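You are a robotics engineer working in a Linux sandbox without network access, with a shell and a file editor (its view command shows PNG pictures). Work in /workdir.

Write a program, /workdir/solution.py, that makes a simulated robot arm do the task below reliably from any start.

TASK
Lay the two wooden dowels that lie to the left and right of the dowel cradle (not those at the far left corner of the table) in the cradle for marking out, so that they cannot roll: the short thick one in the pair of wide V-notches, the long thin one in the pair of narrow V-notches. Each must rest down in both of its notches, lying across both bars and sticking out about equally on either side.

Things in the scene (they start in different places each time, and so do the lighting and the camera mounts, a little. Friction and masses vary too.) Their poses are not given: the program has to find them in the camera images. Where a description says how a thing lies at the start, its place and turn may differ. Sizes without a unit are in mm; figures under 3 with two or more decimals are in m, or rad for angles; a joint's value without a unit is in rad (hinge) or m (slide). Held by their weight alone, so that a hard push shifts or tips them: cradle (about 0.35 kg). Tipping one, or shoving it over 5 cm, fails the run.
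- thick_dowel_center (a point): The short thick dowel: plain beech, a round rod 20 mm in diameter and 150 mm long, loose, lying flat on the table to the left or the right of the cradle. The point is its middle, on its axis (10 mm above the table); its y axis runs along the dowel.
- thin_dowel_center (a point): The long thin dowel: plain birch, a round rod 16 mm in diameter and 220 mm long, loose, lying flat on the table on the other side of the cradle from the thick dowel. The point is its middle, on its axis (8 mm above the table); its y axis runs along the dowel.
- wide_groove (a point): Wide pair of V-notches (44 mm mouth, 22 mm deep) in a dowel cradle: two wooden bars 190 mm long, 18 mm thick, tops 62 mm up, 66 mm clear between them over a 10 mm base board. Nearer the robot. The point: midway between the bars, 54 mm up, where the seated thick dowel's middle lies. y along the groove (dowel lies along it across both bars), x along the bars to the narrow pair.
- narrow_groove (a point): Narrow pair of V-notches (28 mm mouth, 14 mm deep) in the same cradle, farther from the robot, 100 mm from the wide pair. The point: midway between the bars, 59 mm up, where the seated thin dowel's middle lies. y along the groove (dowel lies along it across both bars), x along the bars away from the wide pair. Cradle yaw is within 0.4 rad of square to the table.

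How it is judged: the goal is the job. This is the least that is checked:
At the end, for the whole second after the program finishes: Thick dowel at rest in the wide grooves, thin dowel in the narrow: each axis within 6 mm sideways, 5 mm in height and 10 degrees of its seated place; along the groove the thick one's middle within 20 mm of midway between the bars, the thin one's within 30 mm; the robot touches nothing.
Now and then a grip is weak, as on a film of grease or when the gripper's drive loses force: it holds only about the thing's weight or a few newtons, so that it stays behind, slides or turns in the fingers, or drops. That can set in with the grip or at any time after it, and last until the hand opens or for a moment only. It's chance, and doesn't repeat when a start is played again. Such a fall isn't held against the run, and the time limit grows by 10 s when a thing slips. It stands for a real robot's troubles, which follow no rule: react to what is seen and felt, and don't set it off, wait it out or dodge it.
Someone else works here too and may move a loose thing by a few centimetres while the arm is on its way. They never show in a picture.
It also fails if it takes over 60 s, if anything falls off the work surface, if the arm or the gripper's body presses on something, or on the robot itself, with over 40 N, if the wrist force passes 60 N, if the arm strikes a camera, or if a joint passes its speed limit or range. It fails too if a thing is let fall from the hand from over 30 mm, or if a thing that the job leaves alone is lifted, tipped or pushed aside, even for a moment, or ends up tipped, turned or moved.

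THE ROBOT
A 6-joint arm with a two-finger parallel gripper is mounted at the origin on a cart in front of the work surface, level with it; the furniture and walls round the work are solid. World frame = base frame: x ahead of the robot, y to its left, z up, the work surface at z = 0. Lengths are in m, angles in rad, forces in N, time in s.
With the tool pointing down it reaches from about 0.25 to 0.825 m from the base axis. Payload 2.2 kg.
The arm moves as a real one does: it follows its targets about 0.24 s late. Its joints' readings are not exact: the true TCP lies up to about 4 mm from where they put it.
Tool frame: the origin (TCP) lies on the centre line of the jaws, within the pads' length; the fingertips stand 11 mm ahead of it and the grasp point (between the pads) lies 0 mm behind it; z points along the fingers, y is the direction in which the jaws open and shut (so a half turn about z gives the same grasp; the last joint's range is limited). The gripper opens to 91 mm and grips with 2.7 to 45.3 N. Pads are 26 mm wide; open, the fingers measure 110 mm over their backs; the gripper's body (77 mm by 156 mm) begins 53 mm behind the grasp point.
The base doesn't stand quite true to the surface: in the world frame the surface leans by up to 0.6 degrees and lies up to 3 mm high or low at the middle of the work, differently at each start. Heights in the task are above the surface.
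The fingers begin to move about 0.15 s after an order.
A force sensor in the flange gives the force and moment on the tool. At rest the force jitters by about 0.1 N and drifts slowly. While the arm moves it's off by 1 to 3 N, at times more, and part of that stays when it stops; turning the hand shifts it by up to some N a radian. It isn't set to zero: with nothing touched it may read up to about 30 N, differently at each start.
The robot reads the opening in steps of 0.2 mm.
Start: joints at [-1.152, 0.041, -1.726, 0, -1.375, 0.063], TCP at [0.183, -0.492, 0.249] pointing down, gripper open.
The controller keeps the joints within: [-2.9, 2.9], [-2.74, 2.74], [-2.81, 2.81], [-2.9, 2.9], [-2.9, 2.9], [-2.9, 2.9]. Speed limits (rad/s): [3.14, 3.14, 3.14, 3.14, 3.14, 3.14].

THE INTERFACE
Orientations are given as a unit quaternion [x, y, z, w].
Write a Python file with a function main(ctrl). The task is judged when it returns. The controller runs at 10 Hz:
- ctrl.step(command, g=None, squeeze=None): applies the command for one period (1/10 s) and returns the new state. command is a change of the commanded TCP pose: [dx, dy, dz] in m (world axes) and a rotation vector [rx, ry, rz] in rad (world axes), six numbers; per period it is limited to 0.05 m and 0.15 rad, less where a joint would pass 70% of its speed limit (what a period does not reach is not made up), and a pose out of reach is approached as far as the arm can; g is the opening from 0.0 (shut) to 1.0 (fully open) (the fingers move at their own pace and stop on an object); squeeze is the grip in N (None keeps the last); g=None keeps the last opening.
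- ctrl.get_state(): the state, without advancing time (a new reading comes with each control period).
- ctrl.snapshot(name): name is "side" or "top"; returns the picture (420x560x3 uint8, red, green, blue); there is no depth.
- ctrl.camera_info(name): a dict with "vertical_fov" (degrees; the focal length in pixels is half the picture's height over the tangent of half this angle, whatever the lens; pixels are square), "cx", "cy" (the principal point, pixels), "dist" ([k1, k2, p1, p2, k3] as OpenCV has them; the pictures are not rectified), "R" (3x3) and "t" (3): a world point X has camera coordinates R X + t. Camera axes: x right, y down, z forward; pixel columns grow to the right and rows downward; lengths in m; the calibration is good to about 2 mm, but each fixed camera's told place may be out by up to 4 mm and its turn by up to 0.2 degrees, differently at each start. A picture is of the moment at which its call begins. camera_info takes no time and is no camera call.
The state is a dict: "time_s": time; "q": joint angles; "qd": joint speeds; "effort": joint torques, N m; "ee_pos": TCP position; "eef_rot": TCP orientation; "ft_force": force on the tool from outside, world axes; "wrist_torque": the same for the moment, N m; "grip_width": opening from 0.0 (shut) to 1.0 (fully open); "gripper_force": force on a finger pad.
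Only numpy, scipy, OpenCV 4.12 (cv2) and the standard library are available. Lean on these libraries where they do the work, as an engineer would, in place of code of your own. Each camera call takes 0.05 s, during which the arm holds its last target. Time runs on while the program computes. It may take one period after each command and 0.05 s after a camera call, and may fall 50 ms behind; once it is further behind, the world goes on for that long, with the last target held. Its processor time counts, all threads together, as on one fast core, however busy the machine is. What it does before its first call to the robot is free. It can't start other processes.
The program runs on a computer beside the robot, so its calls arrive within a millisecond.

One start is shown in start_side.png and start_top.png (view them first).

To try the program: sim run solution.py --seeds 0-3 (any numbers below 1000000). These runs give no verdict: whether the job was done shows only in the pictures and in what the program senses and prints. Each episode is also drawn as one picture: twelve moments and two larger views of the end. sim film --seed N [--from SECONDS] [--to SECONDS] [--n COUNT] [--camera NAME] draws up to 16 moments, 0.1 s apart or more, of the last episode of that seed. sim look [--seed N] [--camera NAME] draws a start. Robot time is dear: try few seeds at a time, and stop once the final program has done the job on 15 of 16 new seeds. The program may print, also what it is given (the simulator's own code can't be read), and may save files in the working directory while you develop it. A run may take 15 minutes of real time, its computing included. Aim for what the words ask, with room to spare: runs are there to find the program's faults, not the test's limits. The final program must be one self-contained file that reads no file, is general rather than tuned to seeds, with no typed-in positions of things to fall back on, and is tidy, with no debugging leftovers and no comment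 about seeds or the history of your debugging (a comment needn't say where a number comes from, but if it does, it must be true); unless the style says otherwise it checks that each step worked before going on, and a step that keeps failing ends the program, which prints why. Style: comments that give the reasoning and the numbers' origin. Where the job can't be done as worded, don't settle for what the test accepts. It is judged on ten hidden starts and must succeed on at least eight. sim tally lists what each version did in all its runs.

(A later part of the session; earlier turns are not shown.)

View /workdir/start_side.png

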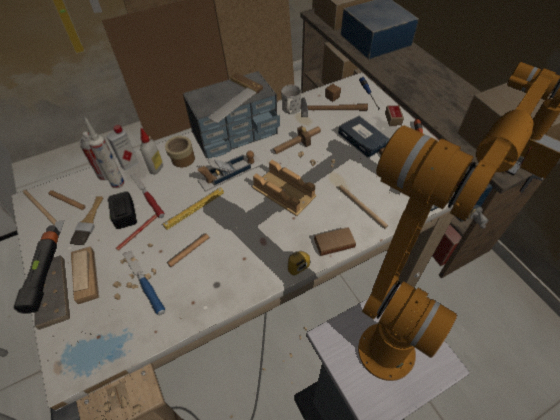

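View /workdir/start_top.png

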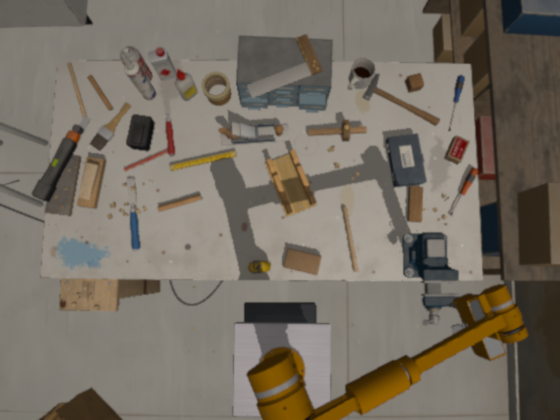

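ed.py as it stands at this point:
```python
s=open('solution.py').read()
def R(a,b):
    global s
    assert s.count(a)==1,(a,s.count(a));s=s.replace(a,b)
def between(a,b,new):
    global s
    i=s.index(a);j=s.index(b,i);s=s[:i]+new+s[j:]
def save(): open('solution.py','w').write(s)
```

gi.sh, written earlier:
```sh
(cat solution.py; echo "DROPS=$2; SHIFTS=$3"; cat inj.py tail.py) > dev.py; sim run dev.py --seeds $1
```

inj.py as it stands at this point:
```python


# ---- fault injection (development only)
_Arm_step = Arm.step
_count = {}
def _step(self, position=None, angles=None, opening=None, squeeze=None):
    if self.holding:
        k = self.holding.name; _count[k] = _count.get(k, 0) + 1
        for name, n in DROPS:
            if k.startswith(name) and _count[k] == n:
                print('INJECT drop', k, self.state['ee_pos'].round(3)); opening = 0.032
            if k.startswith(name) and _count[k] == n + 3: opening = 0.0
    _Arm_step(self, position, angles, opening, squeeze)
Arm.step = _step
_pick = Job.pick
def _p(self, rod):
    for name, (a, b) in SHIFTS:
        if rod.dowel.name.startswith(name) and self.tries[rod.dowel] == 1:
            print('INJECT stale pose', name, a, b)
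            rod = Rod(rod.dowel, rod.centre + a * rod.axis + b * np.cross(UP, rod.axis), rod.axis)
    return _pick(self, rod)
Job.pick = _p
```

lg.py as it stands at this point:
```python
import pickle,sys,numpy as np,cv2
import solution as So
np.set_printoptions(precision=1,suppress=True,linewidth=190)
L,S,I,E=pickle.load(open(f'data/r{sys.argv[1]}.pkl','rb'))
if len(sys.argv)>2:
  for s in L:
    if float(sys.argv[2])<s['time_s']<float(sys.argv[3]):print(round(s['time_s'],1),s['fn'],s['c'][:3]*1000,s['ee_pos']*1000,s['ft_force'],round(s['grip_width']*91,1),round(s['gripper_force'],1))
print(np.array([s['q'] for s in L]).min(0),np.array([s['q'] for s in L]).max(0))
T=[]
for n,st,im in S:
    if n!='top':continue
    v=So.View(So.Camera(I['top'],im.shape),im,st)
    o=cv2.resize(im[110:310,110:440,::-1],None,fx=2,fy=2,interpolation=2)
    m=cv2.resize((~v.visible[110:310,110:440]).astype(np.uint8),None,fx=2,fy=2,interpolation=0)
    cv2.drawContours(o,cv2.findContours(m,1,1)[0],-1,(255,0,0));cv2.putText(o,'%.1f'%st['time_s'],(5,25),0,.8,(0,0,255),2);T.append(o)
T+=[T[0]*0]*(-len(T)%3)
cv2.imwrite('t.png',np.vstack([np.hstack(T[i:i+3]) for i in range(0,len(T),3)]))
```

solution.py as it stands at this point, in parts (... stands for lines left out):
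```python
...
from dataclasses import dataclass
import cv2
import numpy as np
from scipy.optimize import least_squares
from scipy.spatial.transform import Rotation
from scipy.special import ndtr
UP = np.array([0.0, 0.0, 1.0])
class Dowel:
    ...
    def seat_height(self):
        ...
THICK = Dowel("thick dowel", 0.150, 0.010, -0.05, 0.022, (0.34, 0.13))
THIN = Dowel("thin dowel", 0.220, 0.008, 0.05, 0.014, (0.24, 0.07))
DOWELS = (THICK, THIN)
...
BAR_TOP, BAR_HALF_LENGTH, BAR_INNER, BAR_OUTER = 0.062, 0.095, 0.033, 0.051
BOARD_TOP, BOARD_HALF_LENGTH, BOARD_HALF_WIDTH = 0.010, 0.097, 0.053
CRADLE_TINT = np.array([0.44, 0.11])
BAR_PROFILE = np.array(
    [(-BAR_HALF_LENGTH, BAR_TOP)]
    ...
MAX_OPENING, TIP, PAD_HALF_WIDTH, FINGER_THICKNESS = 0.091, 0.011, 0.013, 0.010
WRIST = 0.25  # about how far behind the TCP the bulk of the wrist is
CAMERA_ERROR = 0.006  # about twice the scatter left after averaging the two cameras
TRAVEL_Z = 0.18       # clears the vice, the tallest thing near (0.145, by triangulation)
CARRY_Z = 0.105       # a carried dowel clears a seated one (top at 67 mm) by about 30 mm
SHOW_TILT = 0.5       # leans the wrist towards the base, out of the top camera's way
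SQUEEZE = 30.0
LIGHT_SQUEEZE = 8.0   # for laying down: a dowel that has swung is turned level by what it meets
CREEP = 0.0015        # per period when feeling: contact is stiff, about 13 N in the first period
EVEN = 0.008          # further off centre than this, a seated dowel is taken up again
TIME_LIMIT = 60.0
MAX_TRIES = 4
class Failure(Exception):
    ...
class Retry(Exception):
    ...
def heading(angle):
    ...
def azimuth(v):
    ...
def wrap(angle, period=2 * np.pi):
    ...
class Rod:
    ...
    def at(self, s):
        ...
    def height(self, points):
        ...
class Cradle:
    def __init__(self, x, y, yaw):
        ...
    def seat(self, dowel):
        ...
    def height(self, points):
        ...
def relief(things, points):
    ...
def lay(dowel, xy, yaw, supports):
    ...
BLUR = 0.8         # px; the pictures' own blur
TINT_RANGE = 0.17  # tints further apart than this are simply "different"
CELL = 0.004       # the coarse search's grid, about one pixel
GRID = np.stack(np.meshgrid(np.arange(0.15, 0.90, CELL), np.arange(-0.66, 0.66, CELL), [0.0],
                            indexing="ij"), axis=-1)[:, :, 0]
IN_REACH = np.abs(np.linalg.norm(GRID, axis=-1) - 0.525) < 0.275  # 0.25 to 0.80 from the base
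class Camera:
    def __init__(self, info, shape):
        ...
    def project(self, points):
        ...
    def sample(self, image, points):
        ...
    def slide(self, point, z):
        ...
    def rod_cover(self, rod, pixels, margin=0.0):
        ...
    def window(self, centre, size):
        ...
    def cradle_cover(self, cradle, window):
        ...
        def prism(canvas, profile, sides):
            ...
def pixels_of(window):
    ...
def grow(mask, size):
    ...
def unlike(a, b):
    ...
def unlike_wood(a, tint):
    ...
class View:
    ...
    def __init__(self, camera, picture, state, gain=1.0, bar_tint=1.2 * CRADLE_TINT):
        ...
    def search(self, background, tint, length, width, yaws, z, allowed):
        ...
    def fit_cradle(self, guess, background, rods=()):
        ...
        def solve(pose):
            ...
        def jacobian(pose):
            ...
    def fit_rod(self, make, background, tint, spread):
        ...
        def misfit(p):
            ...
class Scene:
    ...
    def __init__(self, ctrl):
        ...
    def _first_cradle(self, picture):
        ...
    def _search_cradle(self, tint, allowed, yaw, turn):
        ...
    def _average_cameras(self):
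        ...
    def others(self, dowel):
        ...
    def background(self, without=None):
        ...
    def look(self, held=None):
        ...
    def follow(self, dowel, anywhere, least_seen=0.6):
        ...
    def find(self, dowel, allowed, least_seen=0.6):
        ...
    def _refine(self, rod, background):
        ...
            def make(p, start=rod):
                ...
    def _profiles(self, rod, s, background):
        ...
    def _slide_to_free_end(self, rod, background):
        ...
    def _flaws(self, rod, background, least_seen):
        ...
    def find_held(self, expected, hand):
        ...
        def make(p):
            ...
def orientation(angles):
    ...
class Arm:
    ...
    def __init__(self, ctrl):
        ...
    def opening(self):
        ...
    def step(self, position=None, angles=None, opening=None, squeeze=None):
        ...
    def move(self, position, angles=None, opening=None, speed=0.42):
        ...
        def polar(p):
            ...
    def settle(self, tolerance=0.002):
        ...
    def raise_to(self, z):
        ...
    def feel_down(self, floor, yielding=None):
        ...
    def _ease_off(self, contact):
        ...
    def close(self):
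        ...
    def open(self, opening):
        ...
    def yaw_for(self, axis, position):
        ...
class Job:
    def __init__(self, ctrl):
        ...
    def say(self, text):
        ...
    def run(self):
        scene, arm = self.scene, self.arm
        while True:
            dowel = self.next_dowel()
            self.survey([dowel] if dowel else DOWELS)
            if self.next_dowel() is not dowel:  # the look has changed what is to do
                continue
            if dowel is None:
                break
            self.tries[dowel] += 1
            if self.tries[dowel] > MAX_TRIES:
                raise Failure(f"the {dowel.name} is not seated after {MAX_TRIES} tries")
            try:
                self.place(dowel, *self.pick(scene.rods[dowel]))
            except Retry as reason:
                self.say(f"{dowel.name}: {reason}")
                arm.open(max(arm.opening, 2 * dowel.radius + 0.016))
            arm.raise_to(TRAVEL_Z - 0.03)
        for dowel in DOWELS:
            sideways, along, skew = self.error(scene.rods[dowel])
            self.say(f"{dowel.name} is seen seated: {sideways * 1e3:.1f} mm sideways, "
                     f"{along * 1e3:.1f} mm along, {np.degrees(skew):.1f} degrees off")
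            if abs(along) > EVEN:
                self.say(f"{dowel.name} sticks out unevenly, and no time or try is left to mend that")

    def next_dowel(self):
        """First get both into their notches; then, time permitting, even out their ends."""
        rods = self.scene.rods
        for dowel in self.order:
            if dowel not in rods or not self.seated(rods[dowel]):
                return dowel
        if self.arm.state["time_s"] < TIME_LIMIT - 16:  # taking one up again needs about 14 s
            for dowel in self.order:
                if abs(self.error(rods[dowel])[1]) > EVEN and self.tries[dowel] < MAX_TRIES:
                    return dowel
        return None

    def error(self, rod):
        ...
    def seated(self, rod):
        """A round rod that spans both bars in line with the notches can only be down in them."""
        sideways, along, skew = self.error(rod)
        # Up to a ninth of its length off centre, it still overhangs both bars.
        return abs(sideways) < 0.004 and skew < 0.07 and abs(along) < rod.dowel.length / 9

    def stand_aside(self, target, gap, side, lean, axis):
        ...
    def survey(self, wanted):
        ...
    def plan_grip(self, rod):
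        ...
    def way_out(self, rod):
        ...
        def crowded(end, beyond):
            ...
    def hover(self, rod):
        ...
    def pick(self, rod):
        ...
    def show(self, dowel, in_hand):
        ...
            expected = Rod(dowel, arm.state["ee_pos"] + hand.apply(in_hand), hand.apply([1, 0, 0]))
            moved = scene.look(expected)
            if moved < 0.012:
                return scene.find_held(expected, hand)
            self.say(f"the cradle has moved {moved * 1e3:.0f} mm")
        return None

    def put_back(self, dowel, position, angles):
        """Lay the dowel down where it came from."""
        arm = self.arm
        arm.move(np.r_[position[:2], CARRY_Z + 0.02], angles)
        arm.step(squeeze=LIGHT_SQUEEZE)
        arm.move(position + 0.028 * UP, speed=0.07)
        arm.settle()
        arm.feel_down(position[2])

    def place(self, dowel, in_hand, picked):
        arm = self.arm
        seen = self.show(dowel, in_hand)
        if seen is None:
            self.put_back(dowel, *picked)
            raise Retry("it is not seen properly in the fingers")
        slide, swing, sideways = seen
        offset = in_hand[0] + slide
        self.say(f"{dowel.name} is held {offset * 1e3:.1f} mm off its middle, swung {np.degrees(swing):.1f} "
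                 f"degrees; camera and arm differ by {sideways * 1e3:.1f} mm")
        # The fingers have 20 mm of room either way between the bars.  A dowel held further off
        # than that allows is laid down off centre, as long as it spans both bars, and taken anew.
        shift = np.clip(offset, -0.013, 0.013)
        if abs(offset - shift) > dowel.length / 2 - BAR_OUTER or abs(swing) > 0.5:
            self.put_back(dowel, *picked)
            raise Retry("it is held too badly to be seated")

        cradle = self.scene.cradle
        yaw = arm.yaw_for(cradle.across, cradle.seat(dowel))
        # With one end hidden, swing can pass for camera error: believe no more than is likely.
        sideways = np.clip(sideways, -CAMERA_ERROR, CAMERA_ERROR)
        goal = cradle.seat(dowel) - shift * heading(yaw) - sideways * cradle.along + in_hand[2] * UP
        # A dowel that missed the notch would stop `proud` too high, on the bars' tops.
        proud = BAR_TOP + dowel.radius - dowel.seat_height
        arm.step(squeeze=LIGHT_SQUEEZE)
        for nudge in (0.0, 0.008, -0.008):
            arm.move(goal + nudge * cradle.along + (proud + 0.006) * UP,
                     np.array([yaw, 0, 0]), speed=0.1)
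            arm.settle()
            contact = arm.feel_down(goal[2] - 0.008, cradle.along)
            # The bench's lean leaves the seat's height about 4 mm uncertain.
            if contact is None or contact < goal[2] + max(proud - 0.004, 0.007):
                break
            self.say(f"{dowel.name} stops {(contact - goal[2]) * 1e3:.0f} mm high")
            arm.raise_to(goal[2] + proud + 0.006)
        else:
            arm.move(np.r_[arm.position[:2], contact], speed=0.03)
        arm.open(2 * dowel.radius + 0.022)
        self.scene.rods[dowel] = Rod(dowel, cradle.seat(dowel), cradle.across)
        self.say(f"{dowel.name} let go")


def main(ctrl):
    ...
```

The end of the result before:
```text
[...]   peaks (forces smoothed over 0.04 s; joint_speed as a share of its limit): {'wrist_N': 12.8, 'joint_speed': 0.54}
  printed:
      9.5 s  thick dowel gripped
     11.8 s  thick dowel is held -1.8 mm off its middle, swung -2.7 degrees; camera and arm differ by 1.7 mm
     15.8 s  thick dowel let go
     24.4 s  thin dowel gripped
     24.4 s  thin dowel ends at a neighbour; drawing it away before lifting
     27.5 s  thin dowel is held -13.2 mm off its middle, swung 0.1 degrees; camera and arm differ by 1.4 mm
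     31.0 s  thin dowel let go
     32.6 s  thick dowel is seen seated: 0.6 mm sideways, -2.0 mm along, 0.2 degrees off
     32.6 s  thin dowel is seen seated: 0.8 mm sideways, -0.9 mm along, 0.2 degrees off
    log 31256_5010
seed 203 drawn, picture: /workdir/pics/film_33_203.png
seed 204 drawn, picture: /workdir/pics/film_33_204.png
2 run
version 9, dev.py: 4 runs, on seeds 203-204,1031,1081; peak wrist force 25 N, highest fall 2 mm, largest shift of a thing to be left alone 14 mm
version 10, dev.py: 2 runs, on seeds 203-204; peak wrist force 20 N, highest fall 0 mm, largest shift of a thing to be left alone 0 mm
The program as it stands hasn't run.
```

```bash
cd /workdir; python3 - <<'E'
s=open('inj.py').read()
s=s.replace("""        for name, n in DROPS:
            if k.startswith(name) and _count[k] == n:
                print('INJECT drop', k, self.state['ee_pos'].round(3)); opening = 0.032
            if k.startswith(name) and _count[k] == n + 3: opening = 0.0
""","")
s+='''
_show = Job.show
def _s(self, dowel, in_hand):
    if self.tries[dowel] == 1 and dowel is self.order[1]:
        c = self.scene.cradle; a = self.arm
        p = c.seat(dowel) + c.across * np.sign((a.position - c.origin) @ c.across) * 0.07; p[2] = 0.105
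        a.move(p, np.array([a.yaw_for(c.across, p) + 0.2, 0, 0])); p[2] = 0.085; a.move(p); a.settle()
        print('INJECT drop at edge'); a.open(0.05); raise Retry('injected')
    return _show(self, dowel, in_hand)
Job.show = _s
'''
open('inj.py','w').write(s)
E
sh gi.sh 200-201 "[]" "[]"; sim tally | tail -2
```

```bash
cd /workdir; sed -n '1,75p;325,1000p' solution.py | cut -c1-130 | head -400
```

```text
seed 200: ran (43.43 s, 2.73 s of it while the program computed)
  peaks (forces smoothed over 0.04 s; joint_speed as a share of its limit): {'wrist_N': 20.26, 'joint_speed': 0.39}
  printed:
      7.6 s  thin dowel gripped
     10.0 s  thin dowel is held -0.8 mm off its middle, swung 2.2 degrees; camera and arm differ by -0.5 mm
     13.7 s  thin dowel let go
     21.6 s  thick dowel gripped
    INJECT drop at edge
     24.8 s  thick dowel: injected
     26.4 s  thick dowel is in a new place; looking again
     33.2 s  thick dowel gripped
     33.2 s  thick dowel ends at a neighbour; drawing it away before lifting
     36.0 s  thick dowel is held -1.4 mm off its middle, swung 3.1 degrees; camera and arm differ by -1.5 mm
     40.0 s  thick dowel let go
     41.7 s  thick dowel is seen seated: -2.4 mm sideways, -1.2 mm along, 0.6 degrees off
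     41.7 s  thin dowel is seen seated: -0.8 mm sideways, -0.8 mm along, 0.2 degrees off
    log 31310_5070
seed 201: ran (43.13 s, 2.53 s of it while the program computed)
  peaks (forces smoothed over 0.04 s; joint_speed as a share of its limit): {'wrist_N': 18.56, 'joint_speed': 0.43}
  printed:
      9.5 s  thick dowel gripped
     11.6 s  thick dowel is held -1.8 mm off its middle, swung -2.0 degrees; camera and arm differ by 1.2 mm
     15.7 s  thick dowel let go
     23.7 s  thin dowel gripped
    INJECT drop at edge
     27.1 s  thin dowel: injected
     28.8 s  thin dowel is in a new place; looking again
     34.5 s  thin dowel gripped
     36.4 s  thin dowel is held -1.8 mm off its middle, swung -1.3 degrees; camera and arm differ by 2.3 mm
     39.8 s  thin dowel let go
     41.5 s  thick dowel is seen seated: -0.5 mm sideways, 0.2 mm along, 0.1 degrees off
     41.5 s  thin dowel is seen seated: -0.8 mm sideways, -0.2 mm along, 0.0 degrees off
    log 31305_5071
seed 200 drawn, picture: /workdir/pics/film_35_200.png
seed 201 drawn, picture: /workdir/pics/film_35_201.png
2 run
version 11, dev.py: 2 runs, on seeds 200-201; peak wrist force 20 N, highest fall 10 mm, largest shift of a thing to be left alone 0 mm
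The program as it stands hasn't run.
```

```text
"""Lay the thick and the thin dowel in the V-notches of the cradle.

Seeing.  Pictures are turned into "tint", log(G/B) and log(R/G) less the table's.  Shadows
hardly show in it, the table is 0 and each wood has a colour of its own.  Cradle and dowels
are found by a coarse search for their outline, then by fitting a drawing of them to the picture.

Doing.  For each dowel: look from close by, feel for the table, grip, show the dowel to the
camera above the cradle (one picture of both cancels the camera's error), lower it until it is
felt to sit, let go and look again.  A dowel that is not seen seated is picked up from
wherever it lies then.

Lengths are in m, angles in rad, forces in N.
"""
from dataclasses import dataclass

import cv2
import numpy as np
from scipy.optimize import least_squares
from scipy.spatial.transform import Rotation
from scipy.special import ndtr

UP = np.array([0.0, 0.0, 1.0])


@dataclass(frozen=True)
class Dowel:
    name: str
    length: float
    radius: float
    notch_x: float      # the notch's place along the bars, from the cradle's middle
    notch_depth: float  # also half its mouth: the flanks are at 45 degrees
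    tint: tuple         # typical of the wood, measured in pictures; a first guess only

    @property
    def seat_height(self):
        return BAR_TOP - self.notch_depth + self.radius * np.sqrt(2)


THICK = Dowel("thick dowel", 0.150, 0.010, -0.05, 0.022, (0.34, 0.13))
THIN = Dowel("thin dowel", 0.220, 0.008, 0.05, 0.014, (0.24, 0.07))
DOWELS = (THICK, THIN)

# The cradle, from the task.  Its tint, the base board's outline and that the notches are centred
# on the bars were measured in pictures.
BAR_TOP, BAR_HALF_LENGTH, BAR_INNER, BAR_OUTER = 0.062, 0.095, 0.033, 0.051
BOARD_TOP, BOARD_HALF_LENGTH, BOARD_HALF_WIDTH = 0.010, 0.097, 0.053
CRADLE_TINT = np.array([0.44, 0.11])
BAR_PROFILE = np.array(
    [(-BAR_HALF_LENGTH, BAR_TOP)]
    + [(d.notch_x + k * d.notch_depth, BAR_TOP - (k == 0) * d.notch_depth)
       for d in DOWELS for k in (-1, 0, 1)]
    + [(BAR_HALF_LENGTH, BAR_TOP)])

# The gripper, from the task.
MAX_OPENING, TIP, PAD_HALF_WIDTH, FINGER_THICKNESS = 0.091, 0.011, 0.013, 0.010
WRIST = 0.25  # about how far behind the TCP the bulk of the wrist is

CAMERA_ERROR = 0.006  # about twice the scatter left after averaging the two cameras
TRAVEL_Z = 0.18       # clears the vice, the tallest thing near (0.145, by triangulation)
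CARRY_Z = 0.105       # a carried dowel clears a seated one (top at 67 mm) by about 30 mm
SHOW_TILT = 0.5       # leans the wrist towards the base, out of the top camera's way
SQUEEZE = 30.0
LIGHT_SQUEEZE = 8.0   # for laying down: a dowel that has swung is turned level by what it meets
CREEP = 0.0015        # per period when feeling: contact is stiff, about 13 N in the first period
EVEN = 0.008          # further off centre than this, a seated dowel is taken up again
TIME_LIMIT = 60.0
MAX_TRIES = 4


class Failure(Exception):
    """The job cannot go on."""


class Retry(Exception):
    """This try went wrong; look again and start over."""
        def jacobian(pose):
            return np.transpose([(solve(pose + h)[0] - solve(pose - h)[0]) / (2 * h.sum())
                                 for h in np.diag(steps)])

        fit = least_squares(lambda pose: solve(pose)[0], guess.pose, jacobian, x_scale=steps,
                            loss="soft_l1", f_scale=0.03, xtol=1e-4, max_nfev=10)
        return Cradle(*fit.x), solve(fit.x)[1], np.abs(fit.fun).mean()

    def fit_rod(self, make, background, tint, spread):
        """Refine the rod make(p) from p = 0; `spread` is how far each p may well be out."""
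        rod = make(np.zeros(len(spread)))
        window = self.camera.window(rod.centre, rod.dowel.length / 2 + 0.03)
        use = self.visible[window] & (self.camera.rod_cover(rod, pixels_of(window), 0.014) > 0.5)
        pixels, seen, behind = pixels_of(window)[use], self.tint[window][use], background[window][use]

        def misfit(p):
            cover = self.camera.rod_cover(make(p * spread), pixels)[:, None]
            return np.r_[(behind + cover * (tint - behind) - seen).ravel(), 0.03 * p]

        return spread * least_squares(misfit, np.zeros(len(spread)), loss="cauchy", f_scale=0.05,
                                      xtol=1e-3, max_nfev=20).x


class Scene:
    """What is known of the bench, kept up to date from the top camera."""

    def __init__(self, ctrl):
        self.ctrl = ctrl
        picture = ctrl.snapshot("top")
        self.camera = Camera(ctrl.camera_info("top"), picture.shape)
        self.bench = np.zeros((*picture.shape[:2], 2), np.float32)  # without cradle and dowels
        self.rods, self.tints = {}, {}
        self._first_cradle(picture)
        self._average_cameras()

        # The job's dowels lie left and right of the cradle, not behind it.
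        beside = IN_REACH & (np.abs(GRID[..., 1] - self.cradle.origin[1]) > 0.07)
        beside &= GRID[..., 0] < self.cradle.origin[0] + 0.22
        for dowel in DOWELS:
            self.tints[dowel] = np.array(dowel.tint)
            rod = self.find(dowel, beside)
            if rod is None:
                raise Failure(f"no {dowel.name} is seen beside the cradle")
            core = rod.at(np.linspace(-0.4, 0.4, 30)[None] * dowel.length)
            self.tints[dowel] = np.median(self.camera.sample(self.view.tint, core)[0], axis=0)
            beside &= (GRID[..., 1] > self.cradle.origin[1]) != (rod.centre[1] > self.cradle.origin[1])

        loose = grow(np.abs(self.background()).sum(axis=-1) > 0.03, 3)
        self.bench = self.view.tint * (~loose & self.view.visible)[..., None]
        # Coloured or steel-blue things lie about.  Those at least 5 pixels (17 mm) wide and
        # 70 pixels (8 cm^2) large are solid; smaller ones are shavings and stains.
        self.litter = (np.linalg.norm(self.bench, axis=-1) > TINT_RANGE) | (self.bench[..., 0] < -0.07)
        wide = cv2.morphologyEx((self.litter | ~self.view.visible).astype(np.uint8), cv2.MORPH_OPEN,
                                cv2.getStructuringElement(cv2.MORPH_ELLIPSE, (5, 5)))
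        _, labels, stats, _ = cv2.connectedComponentsWithStats(wide)
        self.solid = (labels > 0) & (stats[labels, cv2.CC_STAT_AREA] > 70)

    def _first_cradle(self, picture):
        for self.gain in (1.0, 1.5):  # glare can leave the colours pale
            self.view = View(self.camera, picture, self.ctrl.get_state(), self.gain)
            score, guess = self._search_cradle(CRADLE_TINT, IN_REACH, 0.0, 0.5)
            if score > 0.35:
                self.cradle, self.cradle_tints, _ = self.view.fit_cradle(guess, self.bench)
                return
        raise Failure("the cradle is not seen")

    def _search_cradle(self, tint, allowed, yaw, turn):
        score, point, yaw = self.view.search(
            self.bench, tint, 2 * BOARD_HALF_LENGTH, 2 * BOARD_HALF_WIDTH,
            yaw + np.arange(-turn, turn + 0.01, 0.1), BAR_TOP / 2, allowed)
        return score, Cradle(*point[:2], yaw)

    def _average_cameras(self):
        """Each camera is a few mm out in its own way: move the top one halfway to agreement."""
        picture = self.ctrl.snapshot("side")
        side = View(Camera(self.ctrl.camera_info("side"), picture.shape), picture, self.ctrl.get_state())
        shift = side.fit_cradle(self.cradle, np.zeros_like(side.tint))[0].origin - self.cradle.origin
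        if np.linalg.norm(shift) < 0.022:  # more than their stated errors allow would be a bad fit
            self.camera.position = self.camera.position + shift / 2
            self.cradle = Cradle(*(self.cradle.origin + shift / 2)[:2], self.cradle.pose[2])

    def others(self, dowel):
        return [rod for d, rod in self.rods.items() if d is not dowel]

    def background(self, without=None):
        """The tint expected of bench, cradle and the known dowels but one."""
        image = self.bench.copy()
        window = self.camera.window(self.cradle.origin, 0.15)
        cover = self.camera.cradle_cover(self.cradle, window)
        image[window] = image[window] * (1 - cover.sum(axis=-1, keepdims=True)) + cover @ self.cradle_tints
        for rod in self.others(without):
            window = self.camera.window(rod.centre, rod.dowel.length / 2 + 0.03)
            cover = self.camera.rod_cover(rod, pixels_of(window))[..., None]
            image[window] += cover * (self.tints[rod.dowel] - image[window])
        return image

    def look(self, held=None):
        """Take a picture and follow the cradle in it; returns how far the cradle has moved."""
        self.view = View(self.camera, self.ctrl.snapshot("top"), self.ctrl.get_state(),
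                         self.gain, self.cradle_tints[1])
        old = self.cradle
        window = self.camera.window(old.origin, 0.15)
        shown = self.view.visible[window][self.camera.cradle_cover(old, window).sum(axis=-1) > 0.5]
        if shown.mean() < 0.3:
            return 0.0
        rods = list(self.rods.values()) + ([held] if held else [])
        new, _, misfit = self.view.fit_cradle(old, self.bench, rods)
        if misfit > 0.03:  # a true fit usually leaves about 0.02
            near = np.linalg.norm(GRID - old.origin, axis=-1) < 0.08
            guess = self._search_cradle(self.cradle_tints.mean(axis=0), near, old.pose[2], 0.3)[1]
            other, _, other_misfit = self.view.fit_cradle(guess, self.bench, rods)
            if other_misfit < misfit:
                new = other
        moved = np.linalg.norm(new.origin - old.origin)
        if shown.mean() < 0.8 and moved < 0.005:  # the earlier, fuller view is the better one
            return 0.0
        self.cradle = new
        for dowel, rod in self.rods.items():  # what lies on the cradle goes with it
            if rod.centre[2] > 0.04:
                turn = old.frame.T @ new.frame
                self.rods[dowel] = Rod(dowel, (rod.centre - old.origin) @ turn + new.origin, rod.axis @ turn)
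        return moved

    def follow(self, dowel, anywhere, least_seen=0.6):
        """Find the dowel again: where it was, or else (slower) anywhere in reach."""
        known = self.rods.get(dowel)
        rod = None
        if known:
            near = np.linalg.norm((GRID - known.centre)[..., :2], axis=-1) < 0.07
            rod = self.find(dowel, near, least_seen)
        return rod or (self.find(dowel, IN_REACH) if anywhere else None)

    def find(self, dowel, allowed, least_seen=0.6):
        """The dowel at rest in the latest picture; None unless an end and this share of it show."""
        background, tint = self.background(dowel), self.tints[dowel]
        best, best_score = None, 0.1
        for _ in range(3):
            score, point, yaw = self.view.search(background, tint, dowel.length, 2 * dowel.radius,
                                                 np.arange(36) * np.pi / 36, 0.03, allowed)
            if score <= best_score:
                break
            rod = self._refine(Rod(dowel, point, heading(yaw)), background)
            flaws = self._flaws(rod, background, least_seen)
            if score - flaws > best_score:
                best, best_score = rod, score - flaws
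            allowed = allowed & (np.linalg.norm((GRID - point)[..., :2], axis=-1) > 0.05)
            if flaws < 0.1 or not allowed.any():
                break
        if best:
            self.rods[dowel] = best
        return best

    def _refine(self, rod, background):
        """One camera gives no height: that comes from what the dowel must be resting on."""
        dowel = rod.dowel
        supports = [self.cradle] + self.others(dowel)
        for _ in range(3):
            for _ in range(2):
                height = lay(dowel, rod.centre[:2], azimuth(rod.axis), supports).centre[2]
                rod = lay(dowel, self.camera.slide(rod.centre, height)[:2], azimuth(rod.axis), supports)

            def make(p, start=rod):
                axis = Rotation.from_rotvec(p[2] * UP).apply(start.axis)
                return Rod(dowel, start.centre + [p[0], p[1], 0], axis)

            rod = make(self.view.fit_rod(make, background, self.tints[dowel], np.array([0.01, 0.01, 0.1])))
        return self._slide_to_free_end(rod, background)

    def _profiles(self, rod, s, background):
        """Along one side, the axis and the other side: (in view, unlike the dowel, new wood)."""
        beside = np.array([-1, 0, 1])[:, None] * (rod.dowel.radius + 0.011)
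        lines = rod.at(s) + beside[..., None] * heading(azimuth(rod.axis) + np.pi / 2)
        seen, behind = (self.camera.sample(image, lines) for image in (self.view.tint, background))
        in_view = self.camera.sample(self.view.visible, lines) > 0.5
        wrong = unlike_wood(seen, self.tints[rod.dowel])
        return in_view, wrong * in_view, unlike(seen, behind) * (1 - wrong) * in_view

    def _slide_to_free_end(self, rod, background):
        """Where one end meets other wood the fit can slide onto that, leaving bare rod over."""
        half = rod.dowel.length / 2
        s = np.arange(-half - 0.05, half + 0.05, 0.002)
        _, wrong, wood = self._profiles(rod, s, background)
        bare_rod = wood[1] * (1 - np.maximum(wood[0], wood[2]))
        shifts = np.arange(-16, 17) * 0.002
        inside = np.abs(s - shifts[:, None]) < half
        gain = inside @ (bare_rod - wrong[1])
        if gain.max() - gain[16] < 3:  # less than 6 mm of rod: leave it to the fit
            return rod
        return Rod(rod.dowel, rod.at(shifts[gain.argmax()]), rod.axis)

    def _flaws(self, rod, background, least_seen):
        """What speaks against this being a plain rod in good view, in units of the search's score."""
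        s = np.linspace(-0.55, 0.55, 45) * rod.dowel.length
        (_, in_view, _), (_, wrong, _), wood = self._profiles(rod, s, background)
        if in_view.mean() < least_seen or not (in_view[:5].all() or in_view[-5:].all()):
            return np.inf
        if wrong[3:-3].sum() > 0.45 * in_view[3:-3].sum():
            return np.inf
        # The marking gauge's stem looks much like a dowel, but its fence sticks out on both
        # sides at one place, and it is shorter than the thin dowel.
        fence = np.minimum(wood[0], wood[2]).max()
        return 0.5 * fence + 0.3 * max(wrong[3:6].mean(), wrong[-6:-3].mean())

    def find_held(self, expected, hand):
        """The dowel in the fingers, where it can slide along and swing about the jaws' axis.

        Returns (slide, swing, sideways) from the expected rod, or None if it is not seen.
        The jaws leave no play sideways, so that part is the camera's error against the arm.
        """
        dowel = expected.dowel
        background, tint = self.background(dowel), self.tints[dowel]
        tcp, (tool_x, _, tool_z) = self.ctrl.get_state()["ee_pos"], hand.as_matrix().T
        offset = (expected.centre - tcp) @ tool_x
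        pivot = expected.at(-offset)

        def make(p):
            axis = np.cos(p[1]) * tool_x + np.sin(p[1]) * tool_z
            return Rod(dowel, pivot + (offset + p[0]) * axis + p[2] * self.cradle.along, axis)

        evidence = unlike(self.view.tint, background) - unlike_wood(self.view.tint, tint)
        evidence *= self.view.visible
        trials = np.mgrid[-0.06:0.061:0.004, -0.8:0.81:0.1, -0.012:0.0121:0.004].reshape(3, -1).T
        s = np.arange(-dowel.length / 2 - 0.018, dowel.length / 2 + 0.02, CELL)
        values = self.camera.sample(evidence, np.array([make(p).at(s) for p in trials]))
        inside = np.abs(s) < dowel.length / 2
        seen = values[:, inside].sum(axis=1) - np.maximum(values[:, ~inside], 0).sum(axis=1)
        # Of equally good readings, believe the one with the least slip.
        best = np.argmax(seen - np.abs(trials) @ [20, 10, 100])
        if seen[best] < 2:  # 8 mm of dowel
            return None
        start = trials[best]
        return start + self.view.fit_rod(lambda p: make(start + p), background, tint,
                                         np.array([0.01, 0.02, 0.01]))


# ---------------------------------------------------------------------------- moving

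def orientation(angles):
    """The hand pointing down, rolled about its x axis, pitched about its y axis and yawed."""
    yaw, pitch, roll = angles
    return Rotation.from_euler("ZYX", [yaw, pitch, np.pi + roll])


class Arm:
    """Keeps the commanded pose, as the controller takes only changes of it."""

    def __init__(self, ctrl):
        self.ctrl = ctrl
        self.state = ctrl.get_state()
        self.position = np.array(self.state["ee_pos"])
        self.rotation = Rotation.from_quat(self.state["eef_rot"])
        self.angles = np.array([azimuth(self.rotation.apply([1, 0, 0])), 0.0, 0.0])
        self.holding = None

    @property
    def opening(self):
        return self.state["grip_width"] * MAX_OPENING

    def step(self, position=None, angles=None, opening=None, squeeze=None):
        position = self.position if position is None else position
        angles = self.angles if angles is None else angles
        rotation = orientation(angles)
        command = np.r_[position - self.position, (rotation * self.rotation.inv()).as_rotvec()]
        g = None if opening is None else opening / MAX_OPENING
        self.state = self.ctrl.step(command, g, squeeze)
        self.position, self.angles, self.rotation = position, angles, rotation
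        if self.holding and self.opening < 2 * self.holding.radius - 0.005:
            raise Retry("it slipped out of the fingers")

    def move(self, position, angles=None, opening=None, speed=0.42):
        """An eased move, arcing round the base.

        The peak rates stay below a period's limits (0.05 m, 0.15 rad, joints at 2.2 rad/s),
        because what the controller cuts off a command is lost.
        """
        def polar(p):
            return np.array([np.hypot(p[0], p[1]), azimuth(p), p[2]])

        start = np.r_[polar(self.position), self.angles]
        change = np.r_[polar(position), self.angles if angles is None else angles] - start
        distance = np.linalg.norm(change[:3] * [1, max(start[0], start[0] + change[0]), 1])
        peak_time = max(distance / speed, np.linalg.norm(change[3:]) / 1.35,
                        abs(change[1]) / 1.3, abs(change[3] - change[1]) / 1.4)
        count = max(int(np.ceil(10 * peak_time + 3)), 3)
        ramp = np.minimum(np.minimum(np.arange(1, count + 1), np.arange(count, 0, -1)), 4)
        for share in np.cumsum(ramp) / ramp.sum():
            now = start + share * change
            self.step(now[0] * heading(now[1]) + now[2] * UP, now[3:], opening)

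    def settle(self, tolerance=0.002):
        """Wait for the arm to catch up; if it stops short in free air, make up the rest once."""
        for _ in range(2):
            for waited in range(12):
                if np.linalg.norm(self.state["ee_pos"] - self.position) < tolerance:
                    return
                if waited > 5 and np.abs(self.state["qd"]).max() < 0.01:
                    break
                self.step()
            if np.linalg.norm(self.state["ee_pos"] - self.position) < 0.005:
                return
            if self.position[2] < CARRY_Z - 0.001:
                raise Retry("something is in the hand's way")
            goal = self.position
            self.position = np.array(self.state["ee_pos"])
            self.rotation = Rotation.from_quat(self.state["eef_rot"])
            self.move(goal, speed=0.1)
        raise Failure("the arm does not reach its target")

    def raise_to(self, z):
        if self.position[2] < z:
            self.move(np.r_[self.position[:2], z])

    def feel_down(self, floor, yielding=None):
        """Creep down to contact (returns its height, pressure taken off) or the floor (None).

        With `yielding`, a horizontal unit vector, the hand gives way to force along it and so
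        slides down the flank of a notch instead of shoving the cradle.
        """
        readings = [self.state["ft_force"]]
        overtime = 0
        while overtime < 3:  # the arm is about three periods behind its target
            # The sensor has an offset and drifts: zero is what it read at the start of the way.
            force = self.state["ft_force"] - np.median(readings[:6], axis=0)
            if force[2] > 3.0:
                contact = np.array(self.state["ee_pos"])
```

```bash
cd /workdir; python3 - <<'E'
from ed import *
between("        while True:\n            dowel = self.next_dowel()","            if dowel is None:",'''        while True:
            dowel = self.decide()
''')
R("    def next_dowel(self):",'''    def decide(self):
        """Look at the dowel that is due (at both if none is), until the look bears the choice out."""
        for _ in range(4):
            due = self.next_dowel()
            self.survey([due] if due else DOWELS)
            if self.next_dowel() is due:
                break
        return due

    def next_dowel(self):''')
R("""        # Up to a ninth of its length off centre, it still overhangs both bars.
        return abs(sideways) < 0.004 and skew < 0.07""","""        # Out of a notch it lies at least 14 mm aside or, over the 84 mm between the bars' middles,
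        # 0.16 rad askew.  Up to a ninth of its length off centre, it still overhangs both bars.
        return abs(sideways) < 0.005 and skew < 0.08""")
R("contact is stiff, about 13 N in the first period","contact is stiff, up to 20 N in the first period")
R("""        """+'"""'+"""Lay the dowel down where""","""        """+'"""'+"""Lay the dowel down where""")
R("def put_back(self, dowel, position, angles):","def put_back(self, position, angles):")
s2=open('solution.py').read()
save()
E
sed -i 's/self.put_back(dowel, \*picked)/self.put_back(*picked)/' solution.py; python3 -c "import solution"; sed -n '/^class Job/,$p' solution.py; python3 lg.py 31305_5071 >/dev/null
```

View /workdir/t.png

```text
class Job:
    def __init__(self, ctrl):
        self.scene = Scene(ctrl)
        self.arm = Arm(ctrl)
        self.tries = dict.fromkeys(DOWELS, 0)
        # The one nearer the cradle goes first, while nothing sticks out into the gripper's way.
        self.order = sorted(DOWELS, key=lambda d: abs(self.error(self.scene.rods[d])[1]))

    def say(self, text):
        print(f"{self.arm.state['time_s']:5.1f} s  {text}")

    def run(self):
        scene, arm = self.scene, self.arm
        while True:
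            dowel = self.decide()
            if dowel is None:
                break
            self.tries[dowel] += 1
            if self.tries[dowel] > MAX_TRIES:
                raise Failure(f"the {dowel.name} is not seated after {MAX_TRIES} tries")
            try:
                self.place(dowel, *self.pick(scene.rods[dowel]))
            except Retry as reason:
                self.say(f"{dowel.name}: {reason}")
                arm.open(max(arm.opening, 2 * dowel.radius + 0.016))
            arm.raise_to(TRAVEL_Z - 0.03)
        for dowel in DOWELS:
            sideways, along, skew = self.error(scene.rods[dowel])
            self.say(f"{dowel.name} is seen seated: {sideways * 1e3:.1f} mm sideways, "
                     f"{along * 1e3:.1f} mm along, {np.degrees(skew):.1f} degrees off")
            if abs(along) > EVEN:
                self.say(f"{dowel.name} sticks out unevenly, and no time or try is left to mend that")

    def decide(self):
        """Look at the dowel that is due (at both if none is), until the look bears the choice out."""
        for _ in range(4):
            due = self.next_dowel()
            self.survey([due] if due else DOWELS)
            if self.next_dowel() is due:
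                break
        return due

    def next_dowel(self):
        """First get both into their notches; then, time permitting, even out their ends."""
        rods = self.scene.rods
        for dowel in self.order:
            if dowel not in rods or not self.seated(rods[dowel]):
                return dowel
        if self.arm.state["time_s"] < TIME_LIMIT - 16:  # taking one up again needs about 14 s
            for dowel in self.order:
                if abs(self.error(rods[dowel])[1]) > EVEN and self.tries[dowel] < MAX_TRIES:
                    return dowel
        return None

    def error(self, rod):
        """The rod's offset from its seat, across and along the groove, and its angle to it."""
        cradle = self.scene.cradle
        sideways, along, _ = cradle.frame @ (rod.centre - cradle.seat(rod.dowel))
        return sideways, along, np.arcsin(min(abs(rod.axis @ cradle.along), 1))

    def seated(self, rod):
        """A round rod that spans both bars in line with the notches can only be down in them."""
        sideways, along, skew = self.error(rod)
        # Out of a notch it lies at least 14 mm aside or, over the 84 mm between the bars' middles,
        # 0.16 rad askew.  Up to a ninth of its length off centre, it still overhangs both bars.
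        return abs(sideways) < 0.005 and skew < 0.08 and abs(along) < rod.dowel.length / 9

    def stand_aside(self, target, gap, side, lean, axis):
        """Move so that, to the top camera, the wrist seems `gap` to one side of the target.

        With some lean the fingers stay nearer the target; they get ready to grip along `axis`.
        """
        arm = self.arm
        seeming = np.r_[target[:2], 0] + gap * heading(azimuth(target) + side * np.pi / 2)
        point = self.scene.camera.slide(seeming, TRAVEL_Z + WRIST)
        bearing = np.clip(azimuth(point), -1.25, 1.25)  # about as far round as the arm starts
        wrist = np.clip(np.hypot(*point[:2]), 0.36, 0.58) * heading(bearing)
        away = azimuth(wrist - target)
        goal = wrist - WRIST * np.sin(lean) * heading(away) + TRAVEL_Z * UP
        if axis is None:
            yaw = arm.angles[0] + azimuth(goal) - azimuth(arm.position)
        else:
            yaw = arm.yaw_for(axis, target) + bearing - azimuth(target)
        arm.move(goal, np.array([yaw, lean * np.cos(away - yaw), -lean * np.sin(away - yaw)]))

    def survey(self, wanted):
        """See these dowels lying still.  Someone may move one, so look from as near as possible."""
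        arm, scene = self.arm, self.scene
        known = scene.rods.get(wanted[0]) if len(wanted) == 1 else None
        if known:
            target, first = known.centre, (0.25, 0.28)
        else:  # the hand is where it has just laid or lost a dowel
            target, first = arm.position, (0.29, 0.0)
        side = np.copysign(1, target[1] if abs(target[1]) > 0.05 else arm.position[1])
        for gap, lean, way in ((*first, side), (0.5, 0.0, side), (0.5, 0.0, -side)):
            self.stand_aside(target, gap, way, lean, known.axis if known else None)
            arm.settle(0.02)
            for _ in range(6):
                scene.look()
                before = dict(scene.rods)
                now = {d: scene.follow(d, d in wanted) for d in DOWELS}
                if any(now[d] is None for d in wanted):
                    break
                moving = [d for d in wanted
                          if d not in before or np.linalg.norm(now[d].centre - before[d].centre) > 0.008]
                if not moving:
                    return
                self.say(f"{moving[0].name} is in a new place; looking again")
                arm.step()
        raise Failure(f"the {' or the '.join(d.name for d in wanted)} is not seen lying still within reach")

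    def plan_grip(self, rod):
        """(place along the dowel, opening, whether it is tight): central and wide if there is room."""
        scene, radius = self.scene, rod.dowel.radius
        across = heading(azimuth(rod.axis) + np.pi / 2)
        things = [scene.cradle] + scene.others(rod.dowel)
        low = rod.centre[2] < 0.04  # the fingers go down among the things on the table
        # Held further off centre than this, it could not be laid across both bars.
        most = int((rod.dowel.length / 2 - BAR_OUTER + 0.008) / 0.005)
        options = []
        for s in np.arange(-most, most + 1) * 0.005:
            for play in (0.020, 0.014, 0.009):
                a = np.linspace(-1, 1, 11) * (PAD_HALF_WIDTH + CAMERA_ERROR)
                b = np.linspace(radius, radius + play + FINGER_THICKNESS + CAMERA_ERROR, 10)
                under = rod.at(s + a)[:, None] + np.r_[-b, b][:, None] * across
                solid, litter = (scene.camera.sample(mask, under * [1, 1, 0]) * low
                                 for mask in (scene.solid, scene.litter))
                higher = relief(things, under) > np.maximum(under[..., 2] - radius, 0) + 0.003
                blocked = np.mean(higher | (solid > 0.5))
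                # In mm off centre: that is cheap to mend, a finger on a neighbour is not.
                cost = 1000 * abs(s) - 400 * play + 30 * (blocked > 0) + 1500 * blocked + 30 * litter.mean()
                options.append((cost, blocked, s, 2 * (radius + play)))
        _, blocked, s, opening = min(options)
        if blocked > 0.2:
            raise Failure(f"there is no room for the fingers beside the {rod.dowel.name}")
        return s, opening, blocked > 0

    def way_out(self, rod):
        """How to draw the dowel along the table first, if an end may lie under a neighbour's edge."""
        across = heading(azimuth(rod.axis) + np.pi / 2)

        def crowded(end, beyond):
            s = end * (rod.dowel.length / 2 + np.linspace(-0.010, beyond, 12))
            t = np.linspace(-1, 1, 9) * (rod.dowel.radius + 0.010)
            points = (rod.at(s)[:, None] + t[:, None] * across) * [1, 1, 0]
            return (self.scene.camera.sample(self.scene.solid, points).max() > 0.5
                    or self.scene.cradle.height(points).max() > 0)

        for end in (-1, 1):
            if rod.centre[2] < rod.dowel.radius + 0.003 and crowded(end, 0.015) and not crowded(-end, 0.035):
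                return -end * 0.025 * rod.axis
        return None

    def hover(self, rod):
        """Bring the open hand over the place to grip; returns it and `tight` as in plan_grip."""
        s, opening, tight = self.plan_grip(rod)
        yaw = self.arm.yaw_for(rod.axis, rod.at(s))
        slope = np.sign(rod.axis @ heading(yaw)) * np.arcsin(rod.axis[2])
        angles = np.array([yaw, -slope if abs(slope) > 0.08 else 0.0, 0.0])
        self.arm.move(np.r_[rod.at(s)[:2], TRAVEL_Z - 0.01], angles, opening)
        return s, tight

    def pick(self, rod):
        """Grip and lift; returns the dowel's middle in the hand's frame and the picking pose."""
        arm, dowel = self.arm, rod.dowel
        s, tight = self.hover(rod)
        # A last look, which helps when the wrist leaves enough of the dowel in view.
        self.scene.look()
        latest = self.scene.follow(dowel, anywhere=False, least_seen=0.3)
        if latest and np.linalg.norm(latest.centre - rod.centre) > 0.008:
            self.say(f"{dowel.name} has just been moved")
            rod = latest
            s, tight = self.hover(rod)
        grip = rod.at(s)
        sign = np.sign(rod.axis @ heading(arm.angles[0]))

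        # The fingertips stop 8 mm above the dowel: if it is not where it was, they meet it gently.
        # Close to a neighbour, the creeping starts higher still.
        arm.move(grip + (dowel.radius + TIP + (0.035 if tight else 0.008)) * UP, speed=0.28)
        arm.settle(0.003)
        if grip[2] < dowel.radius + 0.003:
            # The table's height is known to some mm only, too coarse for a 16 mm rod: feel for it.
            contact = arm.feel_down(TIP - 0.012)
            if contact is None:
                raise Retry("the table was not felt")
            if contact > TIP + 0.011:
                raise Retry("a finger met something above the table")
            axis_z = contact - TIP + dowel.radius
        else:
            axis_z = grip[2]
            contact = arm.feel_down(axis_z)
            if contact is not None and contact > axis_z + 0.008:
                raise Retry("a finger met something before it was beside the dowel")
        opening = arm.opening
        arm.close()
        if abs(arm.opening - 2 * dowel.radius) > 0.003:
            arm.open(opening)
            raise Retry("the fingers did not close on it")
        arm.holding = dowel
        in_hand = np.array([-sign * s, 0, arm.state["ee_pos"][2] - axis_z])
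        picked = arm.position, arm.angles
        self.say(f"{dowel.name} gripped")
        del self.scene.rods[dowel]
        way_out = self.way_out(rod)
        if way_out is not None:
            self.say(f"{dowel.name} ends at a neighbour; drawing it away before lifting")
            arm.move(arm.position + way_out + 0.001 * UP, speed=0.08)
            arm.settle(0.004)
        arm.raise_to(max(CARRY_Z, grip[2] + 0.045 + abs(rod.axis[2]) * dowel.length / 2))
        return in_hand, picked

    def show(self, dowel, in_hand):
        """Hold the dowel over its notch and see (slide, swing, sideways) as in find_held."""
        arm, scene = self.arm, self.scene
        for _ in range(3):
            over = np.r_[scene.cradle.seat(dowel)[:2], CARRY_Z]
            yaw = arm.yaw_for(scene.cradle.across, over)
            sign = np.sign(heading(yaw) @ scene.cradle.across)
            arm.move(over - in_hand[0] * heading(yaw), np.array([yaw, 0, -sign * SHOW_TILT]))
            arm.settle(0.003)
            hand = Rotation.from_quat(arm.state["eef_rot"])
            expected = Rod(dowel, arm.state["ee_pos"] + hand.apply(in_hand), hand.apply([1, 0, 0]))
            moved = scene.look(expected)
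            if moved < 0.012:
                return scene.find_held(expected, hand)
            self.say(f"the cradle has moved {moved * 1e3:.0f} mm")
        return None

    def put_back(self, position, angles):
        """Lay the dowel down where it came from."""
        arm = self.arm
        arm.move(np.r_[position[:2], CARRY_Z + 0.02], angles)
        arm.step(squeeze=LIGHT_SQUEEZE)
        arm.move(position + 0.028 * UP, speed=0.07)
        arm.settle()
        arm.feel_down(position[2])

    def place(self, dowel, in_hand, picked):
        arm = self.arm
        seen = self.show(dowel, in_hand)
        if seen is None:
            self.put_back(*picked)
            raise Retry("it is not seen properly in the fingers")
        slide, swing, sideways = seen
        offset = in_hand[0] + slide
        self.say(f"{dowel.name} is held {offset * 1e3:.1f} mm off its middle, swung {np.degrees(swing):.1f} "
                 f"degrees; camera and arm differ by {sideways * 1e3:.1f} mm")
        # The fingers have 20 mm of room either way between the bars.  A dowel held further off
        # than that allows is laid down off centre, as long as it spans both bars, and taken anew.
        shift = np.clip(offset, -0.013, 0.013)
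        if abs(offset - shift) > dowel.length / 2 - BAR_OUTER or abs(swing) > 0.5:
            self.put_back(*picked)
            raise Retry("it is held too badly to be seated")

        cradle = self.scene.cradle
        yaw = arm.yaw_for(cradle.across, cradle.seat(dowel))
        # With one end hidden, swing can pass for camera error: believe no more than is likely.
        sideways = np.clip(sideways, -CAMERA_ERROR, CAMERA_ERROR)
        goal = cradle.seat(dowel) - shift * heading(yaw) - sideways * cradle.along + in_hand[2] * UP
        # A dowel that missed the notch would stop `proud` too high, on the bars' tops.
        proud = BAR_TOP + dowel.radius - dowel.seat_height
        arm.step(squeeze=LIGHT_SQUEEZE)
        for nudge in (0.0, 0.008, -0.008):
            arm.move(goal + nudge * cradle.along + (proud + 0.006) * UP,
                     np.array([yaw, 0, 0]), speed=0.1)
            arm.settle()
            contact = arm.feel_down(goal[2] - 0.008, cradle.along)
            # The bench's lean leaves the seat's height about 4 mm uncertain.
            if contact is None or contact < goal[2] + max(proud - 0.004, 0.007):
                break
            self.say(f"{dowel.name} stops {(contact - goal[2]) * 1e3:.0f} mm high")
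            arm.raise_to(goal[2] + proud + 0.006)
        else:
            arm.move(np.r_[arm.position[:2], contact], speed=0.03)
        arm.open(2 * dowel.radius + 0.022)
        self.scene.rods[dowel] = Rod(dowel, cradle.seat(dowel), cradle.across)
        self.say(f"{dowel.name} let go")


def main(ctrl):
    cv2.setNumThreads(1)
    try:
        Job(ctrl).run()
    except Failure as reason:
        print(f"Stopped: {reason}.")
```

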